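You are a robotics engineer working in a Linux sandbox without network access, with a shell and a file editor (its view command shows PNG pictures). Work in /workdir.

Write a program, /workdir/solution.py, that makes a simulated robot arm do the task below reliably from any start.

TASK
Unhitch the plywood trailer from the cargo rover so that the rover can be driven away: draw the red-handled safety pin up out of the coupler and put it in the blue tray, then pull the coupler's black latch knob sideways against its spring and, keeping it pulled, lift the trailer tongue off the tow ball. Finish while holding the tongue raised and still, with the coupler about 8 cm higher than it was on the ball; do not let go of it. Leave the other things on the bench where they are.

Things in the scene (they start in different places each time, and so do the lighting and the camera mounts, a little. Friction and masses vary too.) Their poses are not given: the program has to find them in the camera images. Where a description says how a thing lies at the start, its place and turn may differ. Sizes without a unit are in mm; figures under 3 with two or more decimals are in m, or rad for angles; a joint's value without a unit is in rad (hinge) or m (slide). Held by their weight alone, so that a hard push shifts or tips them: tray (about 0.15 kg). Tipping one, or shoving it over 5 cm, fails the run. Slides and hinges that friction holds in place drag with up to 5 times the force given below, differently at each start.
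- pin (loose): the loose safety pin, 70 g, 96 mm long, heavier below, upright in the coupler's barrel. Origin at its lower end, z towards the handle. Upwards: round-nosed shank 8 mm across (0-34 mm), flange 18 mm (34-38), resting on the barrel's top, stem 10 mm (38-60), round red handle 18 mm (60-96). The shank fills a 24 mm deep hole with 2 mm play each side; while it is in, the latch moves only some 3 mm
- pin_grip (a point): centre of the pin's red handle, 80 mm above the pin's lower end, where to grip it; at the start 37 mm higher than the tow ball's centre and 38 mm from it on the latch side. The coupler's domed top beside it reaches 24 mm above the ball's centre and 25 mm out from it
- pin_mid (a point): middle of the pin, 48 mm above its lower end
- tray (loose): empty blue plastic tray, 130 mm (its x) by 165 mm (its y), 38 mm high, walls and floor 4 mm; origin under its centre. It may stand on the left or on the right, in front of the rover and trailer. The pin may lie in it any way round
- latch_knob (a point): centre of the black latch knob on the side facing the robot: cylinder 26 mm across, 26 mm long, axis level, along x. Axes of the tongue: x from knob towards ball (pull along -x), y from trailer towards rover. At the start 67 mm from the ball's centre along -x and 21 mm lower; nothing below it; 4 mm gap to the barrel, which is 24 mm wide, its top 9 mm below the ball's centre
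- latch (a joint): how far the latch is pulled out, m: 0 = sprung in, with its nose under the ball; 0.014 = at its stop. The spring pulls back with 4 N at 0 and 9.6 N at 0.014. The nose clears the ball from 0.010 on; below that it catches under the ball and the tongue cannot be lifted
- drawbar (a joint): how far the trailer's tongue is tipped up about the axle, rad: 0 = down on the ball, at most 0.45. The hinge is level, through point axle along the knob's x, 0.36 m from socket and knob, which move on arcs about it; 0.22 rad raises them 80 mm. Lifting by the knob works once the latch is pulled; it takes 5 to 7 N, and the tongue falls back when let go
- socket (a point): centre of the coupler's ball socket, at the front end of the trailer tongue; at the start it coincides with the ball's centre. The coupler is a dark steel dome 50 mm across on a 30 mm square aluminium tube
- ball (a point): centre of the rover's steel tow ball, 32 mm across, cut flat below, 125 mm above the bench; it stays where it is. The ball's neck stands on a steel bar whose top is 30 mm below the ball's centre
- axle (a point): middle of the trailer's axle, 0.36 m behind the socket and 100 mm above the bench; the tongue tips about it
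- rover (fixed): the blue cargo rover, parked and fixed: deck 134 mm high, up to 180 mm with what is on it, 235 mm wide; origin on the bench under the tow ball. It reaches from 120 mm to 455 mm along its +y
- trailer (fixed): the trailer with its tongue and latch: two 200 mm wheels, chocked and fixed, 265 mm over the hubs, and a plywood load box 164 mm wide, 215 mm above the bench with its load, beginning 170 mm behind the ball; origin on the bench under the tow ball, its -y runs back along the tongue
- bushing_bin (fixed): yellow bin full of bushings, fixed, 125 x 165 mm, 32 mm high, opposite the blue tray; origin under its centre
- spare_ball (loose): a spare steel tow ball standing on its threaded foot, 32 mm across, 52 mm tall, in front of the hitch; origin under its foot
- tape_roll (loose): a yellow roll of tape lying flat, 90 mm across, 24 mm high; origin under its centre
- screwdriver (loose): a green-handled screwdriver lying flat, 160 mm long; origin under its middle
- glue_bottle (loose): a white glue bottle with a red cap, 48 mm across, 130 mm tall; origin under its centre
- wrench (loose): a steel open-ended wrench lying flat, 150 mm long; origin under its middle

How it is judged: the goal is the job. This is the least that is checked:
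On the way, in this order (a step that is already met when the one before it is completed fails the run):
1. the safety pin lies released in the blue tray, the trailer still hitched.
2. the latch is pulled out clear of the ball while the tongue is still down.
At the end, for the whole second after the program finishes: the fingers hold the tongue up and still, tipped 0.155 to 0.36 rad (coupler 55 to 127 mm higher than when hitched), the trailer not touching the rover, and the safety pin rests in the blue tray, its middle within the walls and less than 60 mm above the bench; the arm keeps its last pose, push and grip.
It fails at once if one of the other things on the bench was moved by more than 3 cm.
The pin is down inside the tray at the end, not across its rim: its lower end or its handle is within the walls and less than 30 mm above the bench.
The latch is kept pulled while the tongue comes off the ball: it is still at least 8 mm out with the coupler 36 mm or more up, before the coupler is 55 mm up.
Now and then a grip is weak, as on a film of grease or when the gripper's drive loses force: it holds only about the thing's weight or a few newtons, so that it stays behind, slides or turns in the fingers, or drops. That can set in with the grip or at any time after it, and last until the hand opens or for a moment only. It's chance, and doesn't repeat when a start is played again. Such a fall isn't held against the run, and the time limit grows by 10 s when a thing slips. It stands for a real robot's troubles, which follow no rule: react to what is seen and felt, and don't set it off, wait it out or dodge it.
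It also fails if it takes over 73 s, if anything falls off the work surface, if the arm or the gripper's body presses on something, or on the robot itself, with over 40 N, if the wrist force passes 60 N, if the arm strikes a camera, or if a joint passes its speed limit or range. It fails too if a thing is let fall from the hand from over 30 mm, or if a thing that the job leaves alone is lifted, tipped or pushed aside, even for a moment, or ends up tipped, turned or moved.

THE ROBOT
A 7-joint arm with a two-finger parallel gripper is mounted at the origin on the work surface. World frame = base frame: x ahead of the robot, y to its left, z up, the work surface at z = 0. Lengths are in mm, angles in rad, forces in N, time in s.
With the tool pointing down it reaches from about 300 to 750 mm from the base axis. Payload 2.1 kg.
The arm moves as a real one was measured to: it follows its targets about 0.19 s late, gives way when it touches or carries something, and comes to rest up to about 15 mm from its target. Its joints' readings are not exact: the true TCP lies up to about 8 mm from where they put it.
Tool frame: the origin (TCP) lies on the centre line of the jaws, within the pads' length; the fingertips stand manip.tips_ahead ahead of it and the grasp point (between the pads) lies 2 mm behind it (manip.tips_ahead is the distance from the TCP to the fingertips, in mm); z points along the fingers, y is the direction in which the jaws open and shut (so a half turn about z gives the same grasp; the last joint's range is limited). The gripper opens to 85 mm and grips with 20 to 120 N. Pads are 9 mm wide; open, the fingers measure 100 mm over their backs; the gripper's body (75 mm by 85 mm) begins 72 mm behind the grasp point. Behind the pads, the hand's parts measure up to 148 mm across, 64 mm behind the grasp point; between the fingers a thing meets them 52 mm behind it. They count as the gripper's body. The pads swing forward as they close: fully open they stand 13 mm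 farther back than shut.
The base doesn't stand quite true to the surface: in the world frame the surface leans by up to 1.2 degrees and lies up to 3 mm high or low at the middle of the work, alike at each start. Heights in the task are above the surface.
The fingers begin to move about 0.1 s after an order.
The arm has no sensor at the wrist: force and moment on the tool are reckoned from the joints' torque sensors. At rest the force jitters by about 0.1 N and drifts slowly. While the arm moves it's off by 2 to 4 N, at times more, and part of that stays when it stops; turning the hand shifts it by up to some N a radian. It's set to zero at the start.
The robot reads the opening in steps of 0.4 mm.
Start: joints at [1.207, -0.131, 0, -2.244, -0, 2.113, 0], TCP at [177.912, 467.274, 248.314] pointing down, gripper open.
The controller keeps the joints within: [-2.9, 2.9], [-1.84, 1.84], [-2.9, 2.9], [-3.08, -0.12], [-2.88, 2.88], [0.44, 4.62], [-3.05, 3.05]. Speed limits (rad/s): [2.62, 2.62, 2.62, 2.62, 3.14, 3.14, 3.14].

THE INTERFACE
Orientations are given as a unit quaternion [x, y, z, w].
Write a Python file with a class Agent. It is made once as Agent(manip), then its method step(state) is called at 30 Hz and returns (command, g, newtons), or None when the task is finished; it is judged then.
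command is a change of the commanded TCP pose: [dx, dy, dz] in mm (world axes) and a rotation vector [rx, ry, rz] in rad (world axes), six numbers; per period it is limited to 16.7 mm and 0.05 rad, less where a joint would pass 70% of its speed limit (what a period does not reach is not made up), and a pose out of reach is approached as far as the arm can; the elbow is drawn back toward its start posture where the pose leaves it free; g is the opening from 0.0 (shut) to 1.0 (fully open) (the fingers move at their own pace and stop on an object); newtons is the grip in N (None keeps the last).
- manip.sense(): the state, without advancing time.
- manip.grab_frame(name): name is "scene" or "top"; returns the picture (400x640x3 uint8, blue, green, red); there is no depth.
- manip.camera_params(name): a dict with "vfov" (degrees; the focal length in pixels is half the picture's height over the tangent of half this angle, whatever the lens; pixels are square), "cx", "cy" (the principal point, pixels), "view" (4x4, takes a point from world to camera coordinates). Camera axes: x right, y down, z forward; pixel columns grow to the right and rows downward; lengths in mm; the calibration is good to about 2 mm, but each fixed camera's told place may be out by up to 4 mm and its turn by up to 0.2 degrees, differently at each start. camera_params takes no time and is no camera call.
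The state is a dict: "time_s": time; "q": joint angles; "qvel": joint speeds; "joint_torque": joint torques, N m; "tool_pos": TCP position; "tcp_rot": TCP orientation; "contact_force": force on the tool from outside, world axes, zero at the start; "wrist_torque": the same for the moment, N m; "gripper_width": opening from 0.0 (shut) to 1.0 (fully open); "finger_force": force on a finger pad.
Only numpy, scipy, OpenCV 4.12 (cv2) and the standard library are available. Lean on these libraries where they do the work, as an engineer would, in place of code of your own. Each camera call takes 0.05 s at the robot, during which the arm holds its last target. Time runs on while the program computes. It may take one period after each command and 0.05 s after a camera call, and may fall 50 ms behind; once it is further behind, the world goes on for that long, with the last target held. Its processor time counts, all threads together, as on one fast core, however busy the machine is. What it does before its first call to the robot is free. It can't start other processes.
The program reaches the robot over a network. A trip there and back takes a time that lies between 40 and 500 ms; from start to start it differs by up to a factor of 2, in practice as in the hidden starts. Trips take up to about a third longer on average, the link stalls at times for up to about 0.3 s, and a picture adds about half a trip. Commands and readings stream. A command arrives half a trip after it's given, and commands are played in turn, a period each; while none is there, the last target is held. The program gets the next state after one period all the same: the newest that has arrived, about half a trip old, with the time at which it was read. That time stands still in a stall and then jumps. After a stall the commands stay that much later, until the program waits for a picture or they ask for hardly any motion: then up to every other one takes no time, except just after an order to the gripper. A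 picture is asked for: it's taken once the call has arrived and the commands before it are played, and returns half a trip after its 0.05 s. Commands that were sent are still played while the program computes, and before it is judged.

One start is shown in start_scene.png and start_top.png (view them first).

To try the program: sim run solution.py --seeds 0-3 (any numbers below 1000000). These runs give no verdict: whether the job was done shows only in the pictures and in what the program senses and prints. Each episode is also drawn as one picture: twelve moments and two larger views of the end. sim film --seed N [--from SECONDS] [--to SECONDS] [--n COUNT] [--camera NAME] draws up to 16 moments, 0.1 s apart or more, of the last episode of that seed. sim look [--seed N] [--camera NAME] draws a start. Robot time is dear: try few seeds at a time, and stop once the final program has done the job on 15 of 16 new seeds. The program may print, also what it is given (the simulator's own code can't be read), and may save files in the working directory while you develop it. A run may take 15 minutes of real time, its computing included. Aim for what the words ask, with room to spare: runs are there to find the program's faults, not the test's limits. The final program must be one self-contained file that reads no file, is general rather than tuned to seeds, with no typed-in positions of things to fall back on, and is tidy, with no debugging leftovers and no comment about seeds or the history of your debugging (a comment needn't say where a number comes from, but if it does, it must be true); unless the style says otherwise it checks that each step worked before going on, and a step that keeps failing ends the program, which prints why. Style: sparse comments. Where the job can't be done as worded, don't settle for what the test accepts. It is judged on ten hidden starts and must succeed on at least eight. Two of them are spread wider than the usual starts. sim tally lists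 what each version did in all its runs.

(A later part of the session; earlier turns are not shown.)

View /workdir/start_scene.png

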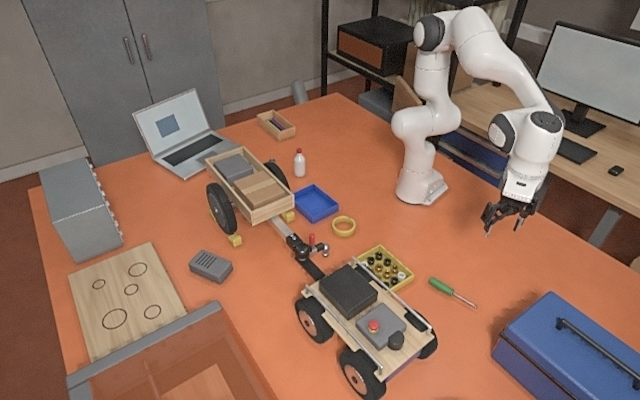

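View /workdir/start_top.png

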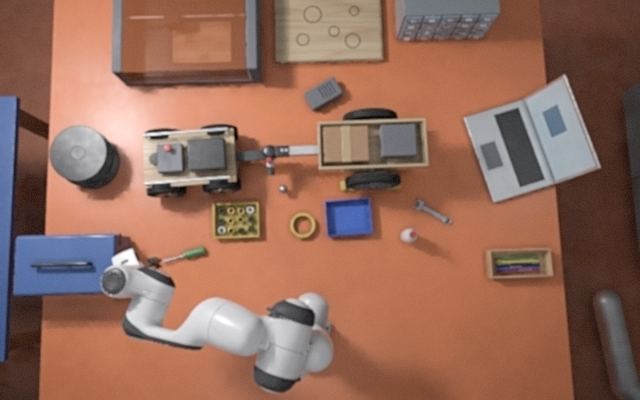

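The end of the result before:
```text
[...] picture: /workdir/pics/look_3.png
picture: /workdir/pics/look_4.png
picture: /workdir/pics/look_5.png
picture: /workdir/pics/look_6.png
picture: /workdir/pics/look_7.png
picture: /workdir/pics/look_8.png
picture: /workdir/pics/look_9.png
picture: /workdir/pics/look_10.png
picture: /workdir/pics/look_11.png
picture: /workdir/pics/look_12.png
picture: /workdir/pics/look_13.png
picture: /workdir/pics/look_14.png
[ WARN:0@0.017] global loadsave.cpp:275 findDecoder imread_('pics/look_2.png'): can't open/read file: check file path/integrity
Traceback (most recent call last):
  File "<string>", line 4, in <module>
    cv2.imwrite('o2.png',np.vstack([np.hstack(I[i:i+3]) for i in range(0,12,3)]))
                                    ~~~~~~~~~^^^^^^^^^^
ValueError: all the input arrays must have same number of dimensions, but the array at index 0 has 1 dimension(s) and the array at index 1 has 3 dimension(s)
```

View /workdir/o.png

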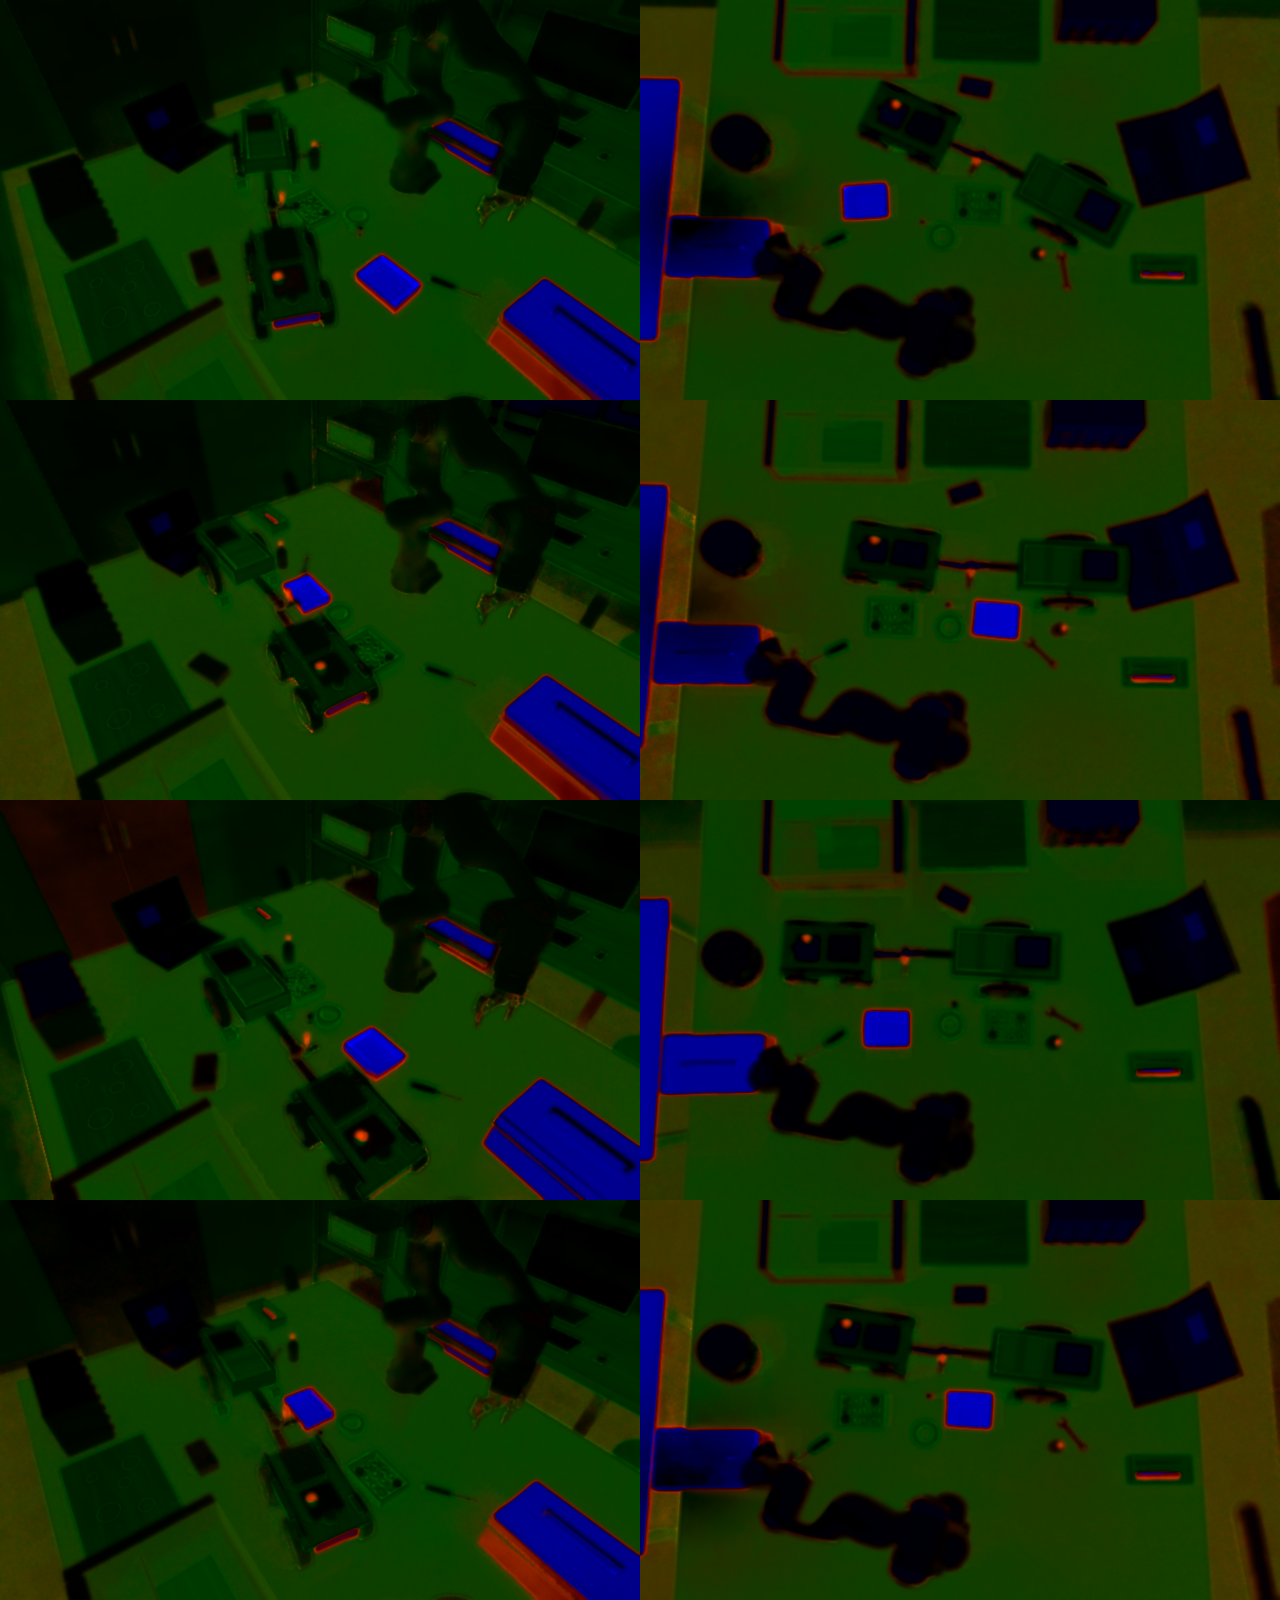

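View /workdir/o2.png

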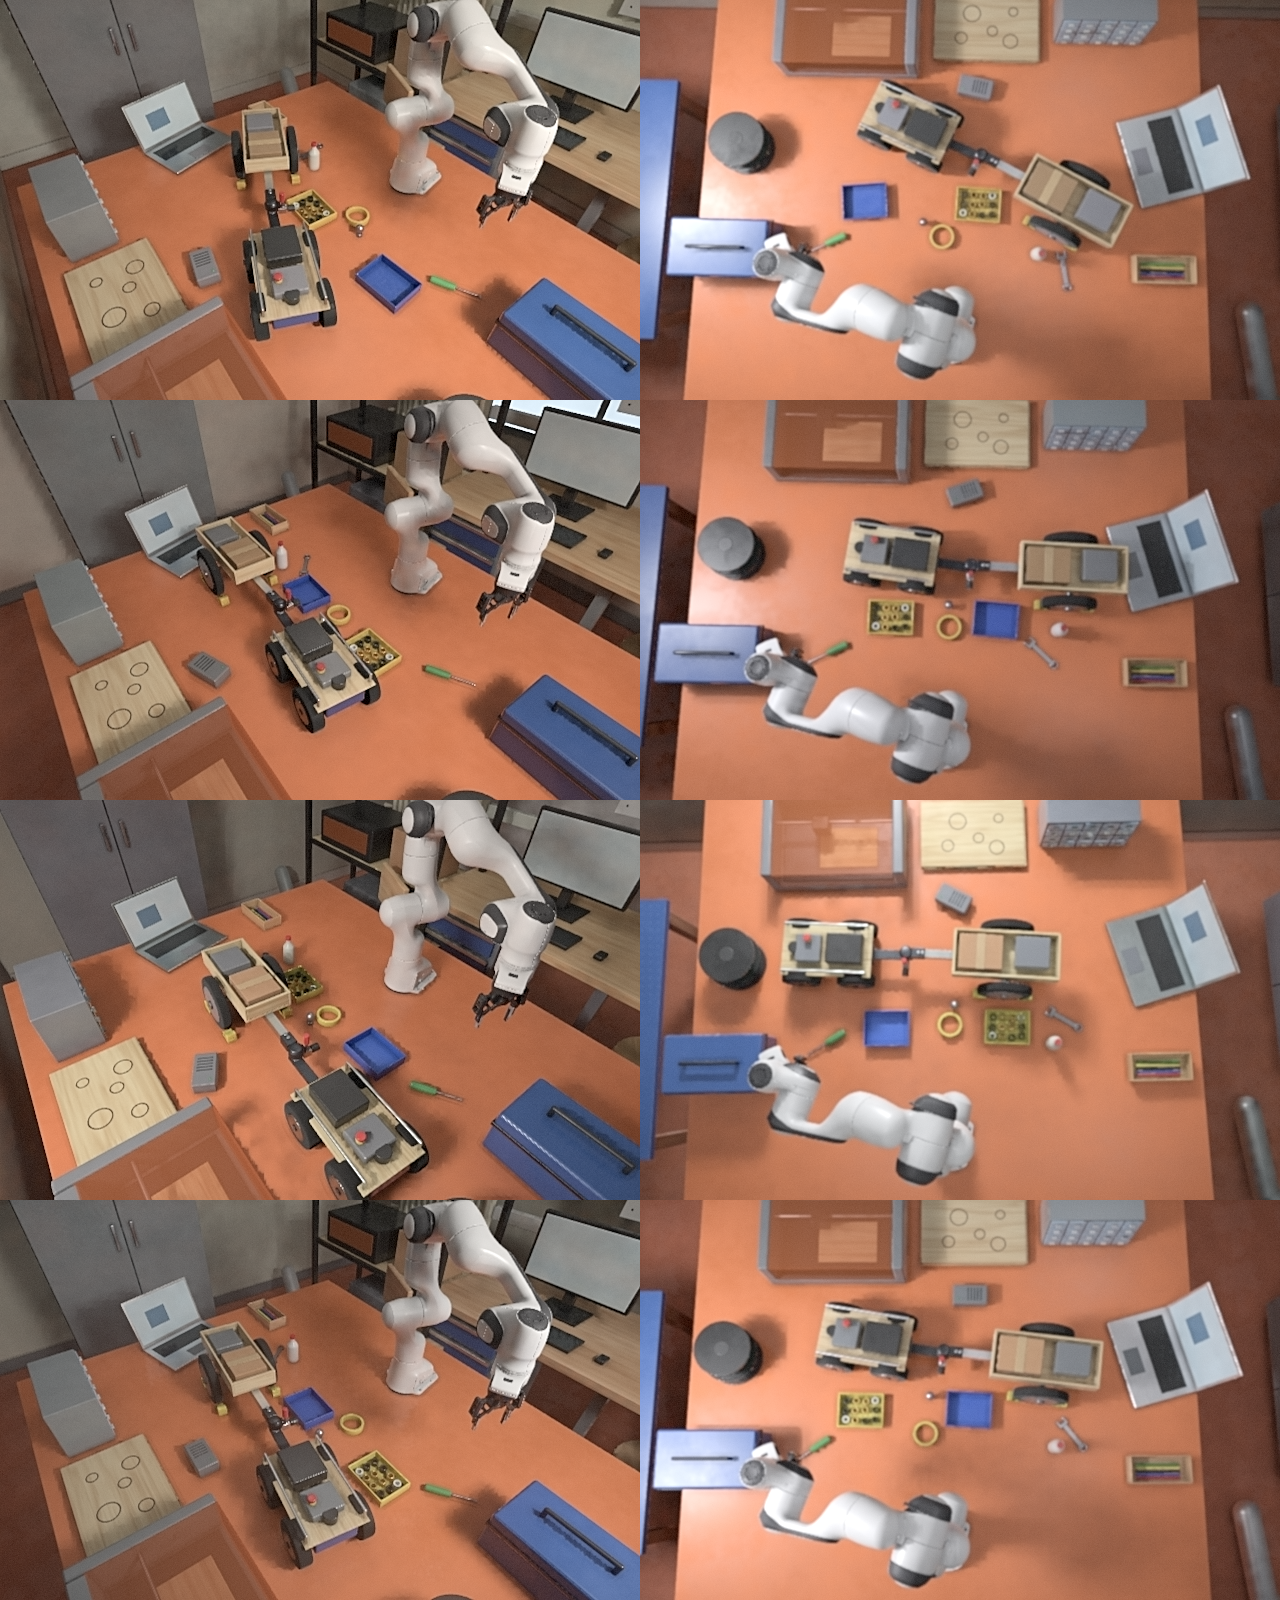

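```bash
cd /workdir; cat > v2.py <<'E'
import pickle,glob,cv2,numpy as np
rows=[]
for f in sorted(glob.glob('data/p_*'))[:4]:
    d=pickle.load(open(f,'rb'));r=[]
    for c in('scene','top'):
        im=cv2.GaussianBlur(d[c][0].astype(np.float32),(0,0),0.7)
        b,g,R=cv2.split(im)
        red=(0.476*R-g+0.292*b)/(R+g+b+60)*3
        r.append((np.clip(red*1.5+.3,0,1)*255).astype(np.uint8))
        n,l,st,ce=cv2.connectedComponentsWithStats((red>0.12).astype(np.uint8))
        print(c,[(tuple(ce[i].round().tolist()),int(st[i,4]),round(float(red[l==i].max()),2)) for i in range(1,n) if st[i,4]>2], np.median(im[150:250,200:420].reshape(-1,3),0))
    rows.append(np.hstack(r))
cv2.imwrite('o.png',np.vstack(rows))
E
python3 v2.py
python3 -c "
import cv2,numpy as np
I=[cv2.imread('pics/look_%d.png'%i) for i in range(3,15)]
cv2.imwrite('o2.png',np.vstack([np.hstack(I[i:i+3]) for i in range(0,12,3)]))"
```

View /workdir/o.png

View /workdir/o2.png

```text
scene [((312.0, 84.0), 4, 0.21), ((313.0, 143.0), 14, 0.2), ((281.0, 197.0), 37, 0.28), ((533.0, 200.0), 3, 0.14), ((478.0, 208.0), 7, 0.26), ((510.0, 216.0), 11, 0.22), ((277.0, 276.0), 19, 0.18), ((321.0, 323.0), 7, 0.17), ((314.0, 324.0), 3, 0.15)] [ 77.59441 112.63678 174.56407]
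top [((256.0, 103.0), 3, 0.13), ((65.0, 115.0), 16, 0.14), ((204.0, 188.0), 3, 0.14), ((48.0, 314.0), 3, 0.14), ((48.0, 320.0), 3, 0.13)] [108.94652 140.95859 199.53217]
scene [((280.0, 143.0), 14, 0.2), ((286.0, 193.0), 40, 0.26), ((214.0, 192.0), 5, 0.19), ((480.0, 199.0), 3, 0.18), ((478.0, 205.0), 9, 0.22), ((300.0, 209.0), 4, 0.13), ((510.0, 213.0), 11, 0.18), ((609.0, 239.0), 7, 0.14), ((320.0, 266.0), 12, 0.16), ((294.0, 281.0), 22, 0.21), ((365.0, 302.0), 20, 0.26), ((307.0, 327.0), 20, 0.3)] [ 73.88309  101.577286 157.34372 ]
top [((47.0, 117.0), 188, 0.39), ((32.0, 115.0), 21, 0.17), ((52.0, 139.0), 3, 0.13), ((50.0, 166.0), 6, 0.14), ((47.0, 194.0), 4, 0.14), ((47.0, 199.0), 3, 0.14), ((46.0, 209.0), 12, 0.16), ((45.0, 218.0), 5, 0.15), ((498.0, 280.0), 8, 0.14), ((40.0, 286.0), 4, 0.15), ((39.0, 290.0), 4, 0.13), ((37.0, 312.0), 3, 0.14), ((35.0, 323.0), 46, 0.23), ((21.0, 327.0), 44, 0.18), ((33.0, 360.0), 14, 0.15)] [ 88.80234 110.85635 155.2091 ]
scene [((288.0, 137.0), 14, 0.19), ((459.0, 158.0), 5, 0.16), ((469.0, 163.0), 17, 0.18), ((484.0, 172.0), 4, 0.16), ((504.0, 203.0), 7, 0.17), ((242.0, 220.0), 4, 0.14), ((306.0, 239.0), 44, 0.26), ((26.0, 283.0), 8, 0.15), ((27.0, 289.0), 3, 0.15), ((28.0, 293.0), 3, 0.14), ((30.0, 297.0), 4, 0.14), ((32.0, 306.0), 6, 0.17), ((35.0, 317.0), 22, 0.2), ((41.0, 342.0), 43, 0.19), ((360.0, 336.0), 39, 0.23), ((48.0, 368.0), 32, 0.21), ((409.0, 371.0), 4, 0.15), ((394.0, 382.0), 6, 0.14)] [ 79.691574 110.81146  176.98013 ]
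top [] [ 95.58566 118.22937 159.73532]
scene [((292.0, 136.0), 11, 0.17), ((284.0, 213.0), 25, 0.24), ((289.0, 213.0), 8, 0.16)] [ 73.043594  97.492615 154.12758 ]
top [((47.0, 124.0), 152, 0.31), ((206.0, 122.0), 3, 0.13), ((47.0, 170.0), 50, 0.17), ((44.0, 211.0), 64, 0.19), ((30.0, 225.0), 9, 0.13), ((34.0, 224.0), 5, 0.13), ((37.0, 319.0), 98, 0.27), ((26.0, 328.0), 4, 0.13), ((20.0, 328.0), 3, 0.14), ((28.0, 332.0), 4, 0.14), ((30.0, 336.0), 4, 0.14), ((27.0, 337.0), 3, 0.13)] [103.56732 128.95221 192.61667]
```

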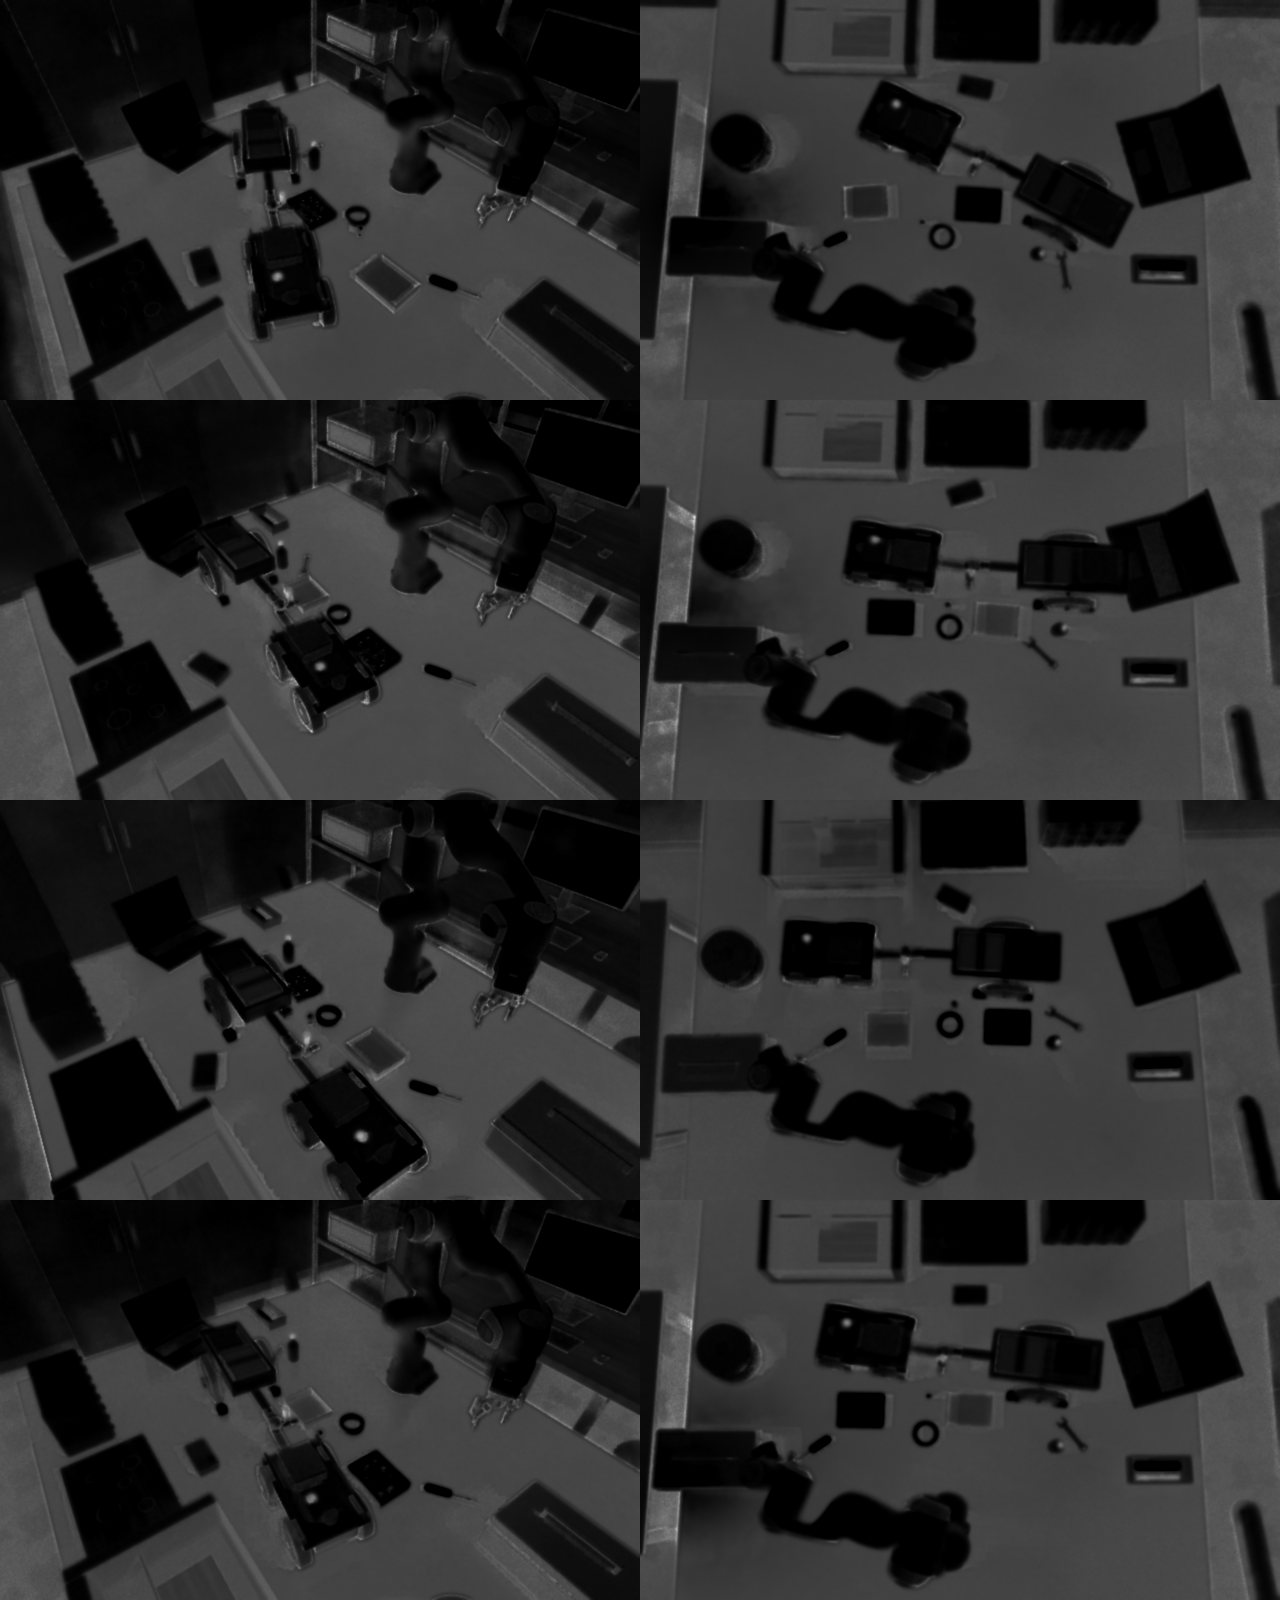

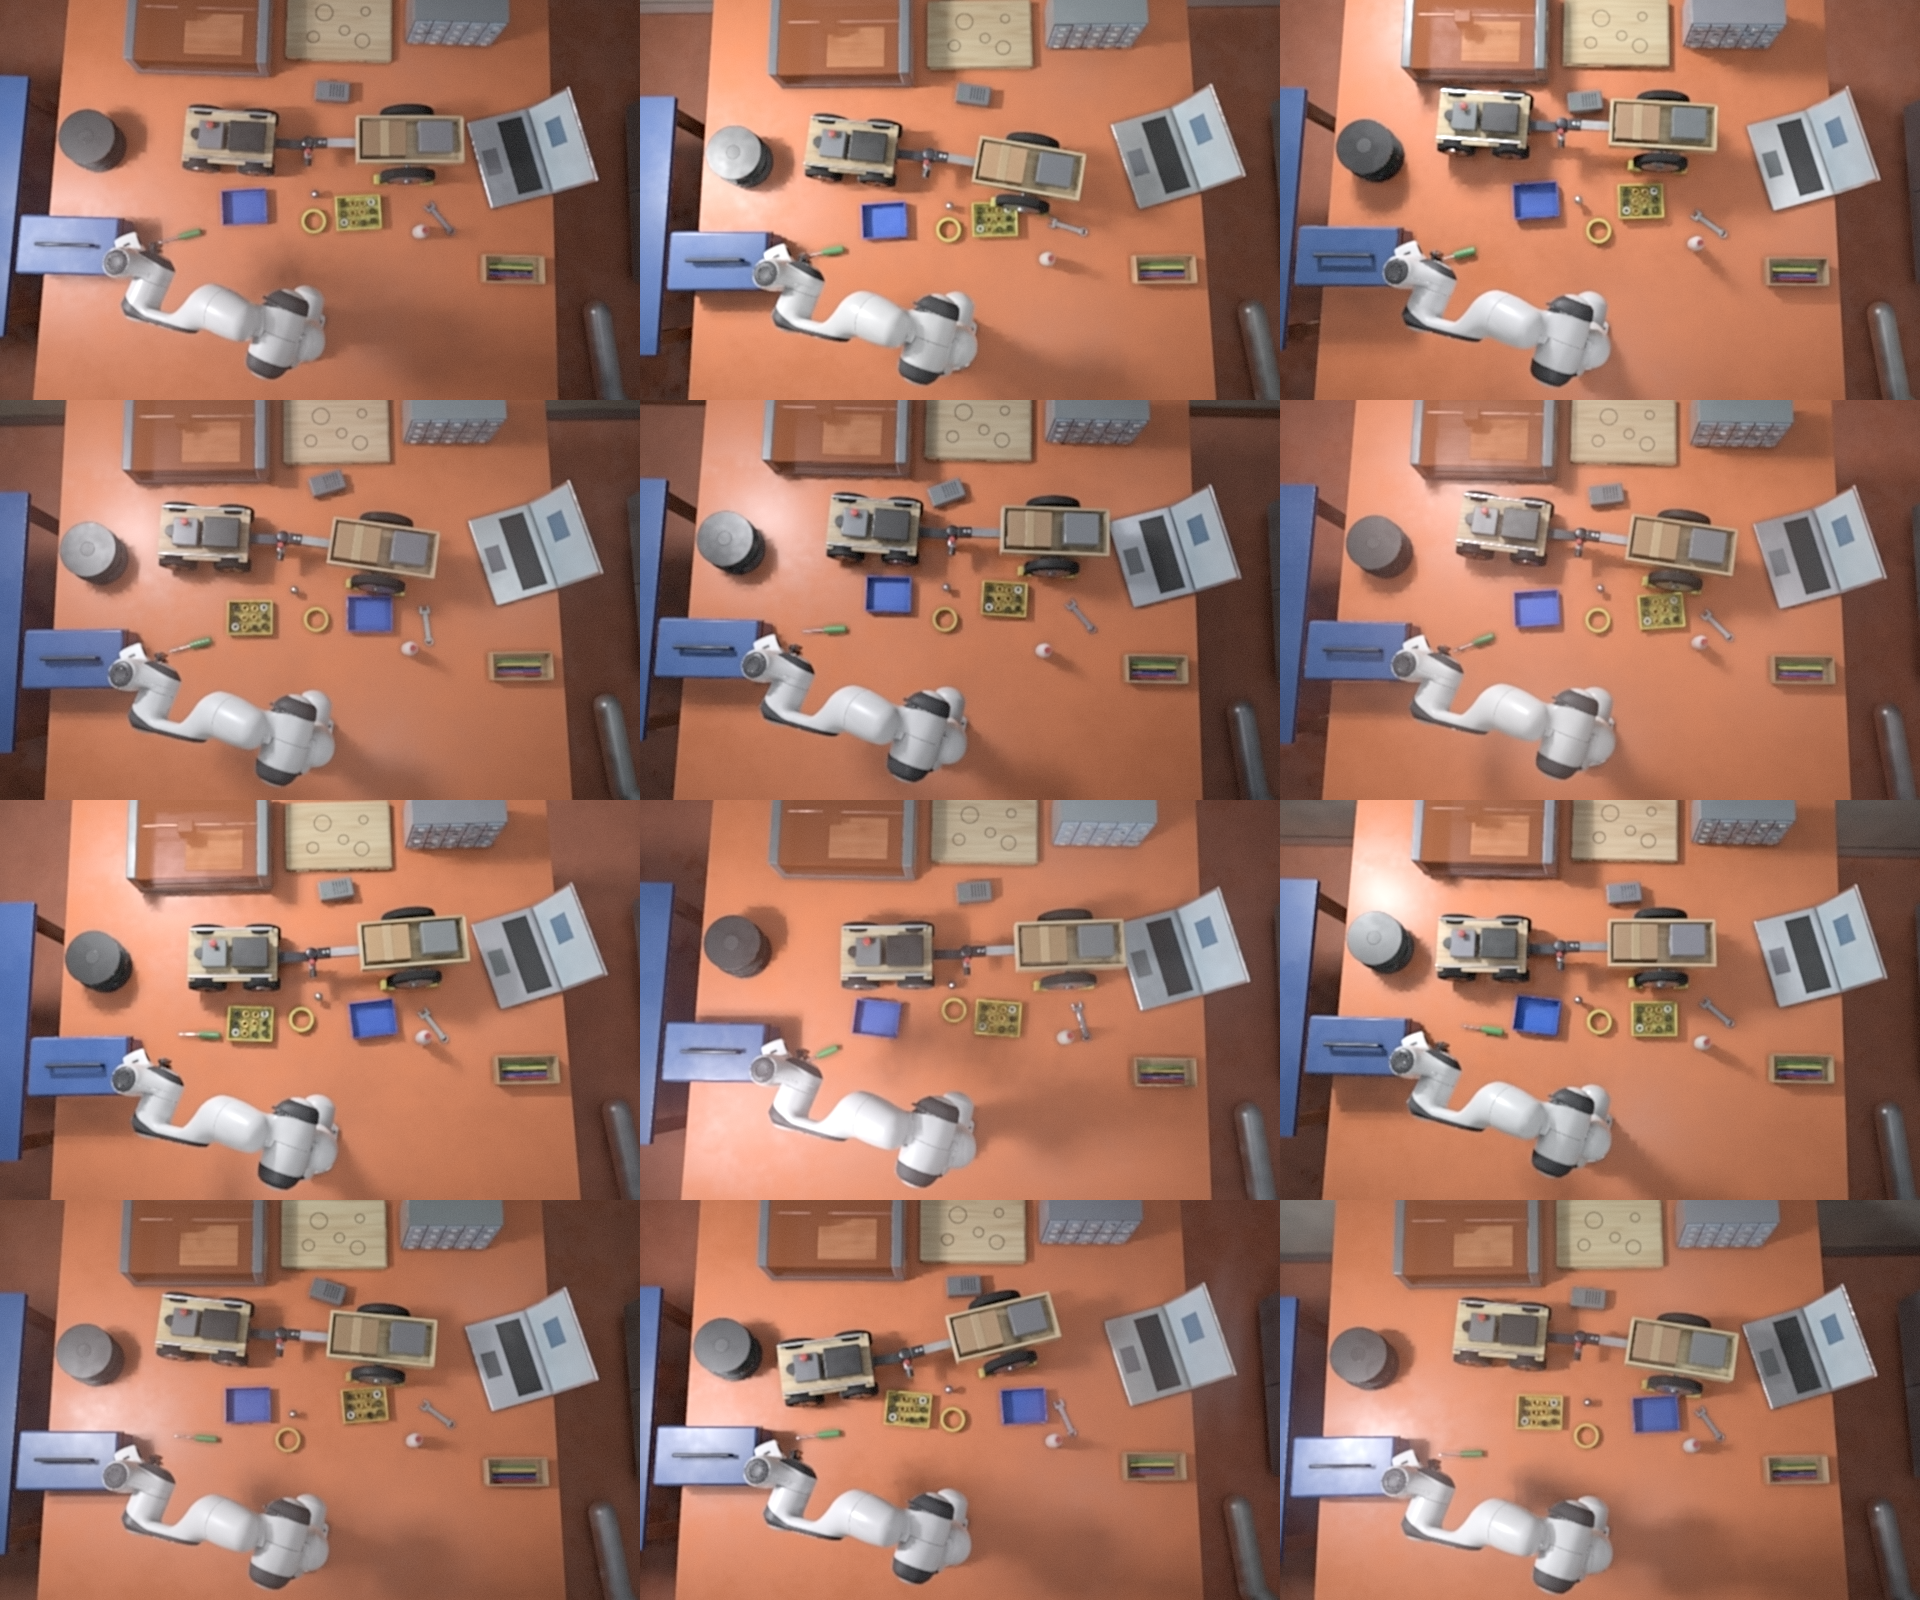

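```bash
cd /workdir; cat > vis.py <<'E'
import cv2
import numpy as np
from scipy import ndimage, optimize
from scipy.spatial.transform import Rotation

# Tongue frame: origin at the ball's centre, x from knob to ball, y towards the rover.
BALL_HEIGHT = 125.0
PIN_GRIP = np.array([-38.0, 0.0, 37.0])
KNOB = np.array([-67.0, 0.0, -21.0])
AXLE = np.array([0.0, -360.0, -25.0])
TRAY_SIZE = np.array([130.0, 165.0])
TRAY_HEIGHT = 38.0
UP = np.array([0.0, 0.0, 1.0])


class Failure(Exception):
    pass


def yawed(angle):
    return Rotation.from_euler("z", angle)


def unit(v):
    return v / np.linalg.norm(v)


class View:
    """A calibrated picture and the colour cues taken from it."""

    def __init__(self, manip, name, frames=1):
        self.image = np.mean([manip.grab_frame(name) for _ in range(frames)], axis=0, dtype=np.float32)
        params = manip.camera_params(name)
        view = np.asarray(params["view"])
        self.rot, self.shift = view[:3, :3], view[:3, 3]
        self.eye = -self.rot.T @ self.shift
        self.focal = self.image.shape[0] / 2 / np.tan(np.radians(params["vfov"]) / 2)
        self.centre = np.array([params["cx"], params["cy"]])
        b, g, r = cv2.split(cv2.GaussianBlur(self.image, (0, 0), 0.7))
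        self.warm = (r - b) / (r + 20)
        self.blue = (b - r) / (b + 20)
        self.red = (r - g - 2 * np.maximum(g - b, 0) - 0.7 * np.maximum(b - g, 0)) / (r + 20)

    def project(self, points):
        cam = points @ self.rot.T + self.shift
        return cam[..., :2] / cam[..., 2:] * self.focal + self.centre

    def at_height(self, pixels, z):
        flat = (np.asarray(pixels) - self.centre) / self.focal
        rays = np.concatenate([flat, np.ones_like(flat[..., :1])], axis=-1) @ self.rot
        return self.eye + rays * (z - self.eye[2]) / rays[..., 2:]

    def sample(self, cue, points):
        pixels = self.project(points)
        return ndimage.map_coordinates(cue, [pixels[..., 1], pixels[..., 0]], order=1, mode="nearest")

    def red_spots(self, cue=None, floor=0.18):
        """Centres of handle-sized red patches as (pixel, strength), strongest first."""
        cue = self.red if cue is None else cue
        smooth = cv2.GaussianBlur(np.maximum(cue, 0), (0, 0), 1.5)
        rows, cols = np.nonzero((smooth == cv2.dilate(smooth, np.ones((9, 9)))) & (smooth > floor))
        spots = []
        for row, col in zip(rows, cols):
            patch = cv2.getRectSubPix(smooth, (15, 15), (float(col), float(row)))
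            labels, _ = ndimage.label(patch > 0.75 * patch[7, 7])
            dy, dx = ndimage.center_of_mass(patch - 0.75 * patch[7, 7], labels, labels[7, 7])
            spots.append((np.array([col + dx - 7, row + dy - 7]), float(smooth[row, col])))
        return sorted(spots, key=lambda spot: -spot[1])


def triangulate(views, pixels, height=None):
    """The point seen at the pixels, and how far it misses the rays in mm."""
    def misses(point):
        out = [(v.project(point) - px) * np.linalg.norm(point - v.eye) / v.focal for v, px in zip(views, pixels)]
        return np.concatenate(out + [[] if height is None else [point[2] - height]])

    fit = optimize.least_squares(misses, views[0].at_height(pixels[0], height or 0.0), method="lm")
    return fit.x, np.linalg.norm(fit.fun)


def tongue_contrast(top, handle, yaw, side=0.0):
    """How much a grey strip stands out from the bench where the tongue and the knob would be."""
    strip = np.array([[side, y, 0.0] for y in range(-150, -30, 10)])
    knob = np.array([[x, 0.0, KNOB[2]] for x in (-62.0, -70.0)])
    scores = []
    for line, flank in ((strip, [28.0, 0, 0]), (knob, [0, 26.0, 0])):
        points = np.stack([line - flank, line, line + flank]) - PIN_GRIP
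        left, middle, right = top.sample(top.warm, handle + points @ yawed(yaw).as_matrix().T)
        scores.append(np.mean((left + right) / 2 - middle - np.abs(left - right) / 4))
    return scores[0] + 0.3 * scores[1]


def find_hitch(top, scene):
    """The ball's centre and the tongue's yaw."""
    height = BALL_HEIGHT + PIN_GRIP[2]
    best = (0.15, None, None)
    for pixel, _ in top.red_spots():
        handle = top.at_height(pixel, height)
        if handle[0] > 250 and np.hypot(*handle[:2]) < 850:
            for yaw in np.radians(np.arange(-60, 61, 4)):
                score = tongue_contrast(top, handle, yaw)
                if score > best[0]:
                    best = (score, handle, yaw)
    _, handle, yaw = best
    if handle is None:
        raise Failure("no red pin handle beside a trailer tongue in the top picture")
    fit = optimize.minimize(lambda v: -tongue_contrast(top, handle, v[0] / 100, v[1]), [100 * yaw, 0.0],
                            method="Nelder-Mead",
                            options={"initial_simplex": [100 * yaw, 0] + np.array([[0, 0], [3, 0], [0, 3]]), "xatol": 0.1})
    yaw = fit.x[0] / 100
    handle = handle + yawed(yaw).apply([fit.x[1], 0, 0])
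    expected = scene.project(handle)
    near = [px for px, _ in scene.red_spots() if np.linalg.norm(px - expected) < 9]
    print('score',best[0],fit.x[1],'top',handle,'scene',[scene.at_height(p,height) for p in near])
    if near:
        print(triangulate([top, scene], [top.project(handle), near[0]]))
        handle, _ = triangulate([top, scene], [top.project(handle), near[0]], height)
    return handle - yawed(yaw).apply(PIN_GRIP), yaw


def find_tray(top):
    """The middle of the tray's underside and its yaw."""
    contours, _ = cv2.findContours((top.blue > 0.2).astype(np.uint8), cv2.RETR_EXTERNAL, cv2.CHAIN_APPROX_NONE)
    found = []
    for contour in contours:
        outline = top.at_height(contour[:, 0].astype(float), 0.7 * TRAY_HEIGHT)[:, :2].astype(np.float32)
        centre, size, angle = cv2.minAreaRect(outline)
        error = np.abs(np.sort(size) - TRAY_SIZE).sum()
        if error < 60 and np.hypot(*centre) < 750 and cv2.contourArea(outline) > 0.7 * np.prod(size):
            print('tray',size)
            yaw = np.radians(angle + (90 if size[0] > size[1] else 0))
            found.append((error, np.array([*centre, 0.0]), (yaw + np.pi / 2) % np.pi - np.pi / 2))
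    if not found:
        raise Failure("no blue tray in the top picture")
    return min(found, key=lambda item: item[0])[1:]
E
cat > tv.py <<'E'
import pickle,glob,time,sys
from vis import *
np.set_printoptions(precision=1,suppress=True)
class M:
    def __init__(s,d):s.d=d;s.i=0
    def grab_frame(s,n): s.i+=1;return s.d[n][s.i%len(s.d[n])]
    def camera_params(s,n):return s.d[n+'_p']
rows=[]
def draw(v,ball,yaw):
    u=v.project(ball).astype(int);K=6
    im=cv2.resize(v.image[u[1]-25:u[1]+25,u[0]-40:u[0]+40].astype(np.uint8),None,fx=K,fy=K,interpolation=cv2.INTER_CUBIC)
    for p in [PIN_GRIP,KNOB,[-80,0,-21],[0,0,0],[0,-100,0],[0,-160,0]]:
        q=(v.project(ball+yawed(yaw).apply(p))-u+[40.5,25.5])*K
        cv2.circle(im,tuple(q.astype(int).tolist()),2,(0,255,0),-1)
    return im
if __name__=='__main__':
  for f in sorted(glob.glob('data/p_*')):
    m=M(pickle.load(open(f,'rb')));t=time.process_time()
    top,sc=View(m,'top',2),View(m,'scene',2)
    b,y=find_hitch(top,sc);print(b,np.degrees(y),find_tray(top),time.process_time()-t)
    rows.append(np.hstack([draw(sc,b,y),draw(top,b,y)]))
  cv2.imwrite('o.png',np.vstack(rows))
  for i in range(3,15):
    m.d['top']=[cv2.imread('pics/look_%d.png'%i)];top=View(m,'top')
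    b,y=find_hitch(top,sc);print(b,np.degrees(y),find_tray(top))
E
python3 tv.py
```

View /workdir/o.png

```text
score 0.54503816 2.274845838546753 top [559.6 -88.9 162. ] scene [array([556. , -81.6, 162. ])]
(array([557.2, -86.7, 159.8]), np.float64(5.163608835612498))
tray (123.3883285522461, 156.1138458251953)
[ 590.8 -104.2  124.3] -28.11792526507702 (array([426.7, 316.9,   0. ]), np.float64(0.05498919985930839)) 0.1554844420000001
score 0.55239576 2.5221612453460693 top [541.3 -94.8 162. ] scene [array([532.6, -83.1, 162. ])]
(array([536.1, -90.4, 160.4]), np.float64(9.872159444348537))
tray (158.98170471191406, 123.65472412109375)
[574.1 -92.6 124.5] -3.7941152855839873 (array([ 392.4, -195.9,    0. ]), np.float64(-0.07953330858439855)) 0.09688506800000019
score 0.4776489 2.928159713745117 top [584.1 145.7 162. ] scene [array([584.8, 145.7, 162. ])]
(array([584.4, 145.6, 161.5]), np.float64(0.4092260925555273))
tray (160.52835083007812, 122.32598114013672)
[622.2 141.8 124.9] -5.797042441575163 (array([354.9, 227. ,   0. ]), np.float64(-0.01962376880835759)) 0.09449922799999966
score 0.5115234 2.8954811096191406 top [586.9   2.  162. ] scene [array([565.5,   2. , 162. ])]
(array([577.3,   6.8, 174.6]), np.float64(11.538939448692439))
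tray (159.24453735351562, 124.06612396240234)
[614.6  -0.9 129. ] -8.307581450025083 (array([423.9, -94.4,   0. ]), np.float64(-0.047005459030170726)) 0.115016711
score 0.54029226 2.851472496986389 top [615.2 -16.7 162. ] scene []
tray (119.051513671875, 150.72084045410156)
[653.2 -17.8 125. ] -1.6147552794207376 (array([436.7, 216. ,   0. ]), np.float64(0.010816275843653633))
score 0.56103677 0.8722457885742188 top [571.8  55.6 162. ] scene []
tray (124.628662109375, 156.58070373535156)
[609.1  48.4 125. ] -10.824923326888335 (array([385. , 214.9,   0. ]), np.float64(0.02355132388260106))
score 0.48733503 6.364500045776367 top [688.4  74.5 162. ] scene []
tray (127.79695892333984, 157.8672332763672)
[726.2  70.7 125. ] -5.68431481385274 (array([458.8, 174.5,   0. ]), np.float64(0.07265749270300503))
score 0.5257557 1.423327624797821 top [635.2  77.2 162. ] scene []
tray (151.88970947265625, 125.81391143798828)
[672.7  70.8 125. ] -9.683022678665559 (array([ 409. , -242.7,    0. ]), np.float64(-0.005153349867358159))
score 0.5609845 2.66015625 top [656.3 -34.9 162. ] scene []
tray (158.96836853027344, 127.07197570800781)
[694.2 -37.6 125. ] -4.114143935748719 (array([481.7, 201.8,   0. ]), np.float64(-0.004361592075277088))
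score 0.44802484 2.175325244665146 top [648.5  11.3 162. ] scene []
tray (120.8174819946289, 153.5897979736328)
[685.8   4.1 125. ] -10.810531626283884 (array([428.8, 171. ,   0. ]), np.float64(0.07873465154061932))
score 0.5426824 -0.8862282335758209 top [572.4 -33.4 162. ] scene []
tray (123.96499633789062, 159.68814086914062)
[610.3 -30.7 125. ] 4.0929778454542936 (array([ 389.2, -255.1,    0. ]), np.float64(0.1112739027532641))
score 0.49208897 2.0009093284606934 top [582.1 -82.4 162. ] scene []
tray (145.84539794921875, 120.64506530761719)
[620.1 -81.9 125. ] 0.7412610328842411 (array([394.7, 240. ,   0. ]), np.float64(-0.13043510544741022))
score 0.5750158 -0.735776424407959 top [598.1  79.3 162. ] scene []
tray (161.07235717773438, 130.0340118408203)
[636.1  79.3 125. ] -0.07706830289605547 (array([402.9, 170.2,   0. ]), np.float64(-0.11673766901280569))
score 0.4910972 1.8246831893920898 top [649.4  80.7 162. ] scene []
tray (115.4801025390625, 136.1222686767578)
[687.1  76.1 125. ] -6.930757927700383 (array([442.5, 197.8,   0. ]), np.float64(0.009905601667117292))
score 0.5351971 1.4106874465942383 top [574.2 123.9 162. ] scene [array([551.6, 112.7, 162. ]), array([561.5,  96.7, 162. ])]
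(array([565.6, 125. , 182.8]), np.float64(6.687050987771374))
tray (120.4630355834961, 156.59393310546875)
[601.9 130.4 131.6] 12.453551335230392 (array([ 435.9, -294.8,    0. ]), np.float64(0.051742573463906316))
score 0.45930803 2.7539530992507935 top [637.4  15.1 162. ] scene []
tray (122.40763854980469, 154.51834106445312)
[674.7   8.1 125. ] -10.709611175824932 (array([ 408. , -266.8,    0. ]), np.float64(0.04037669711296332))
```

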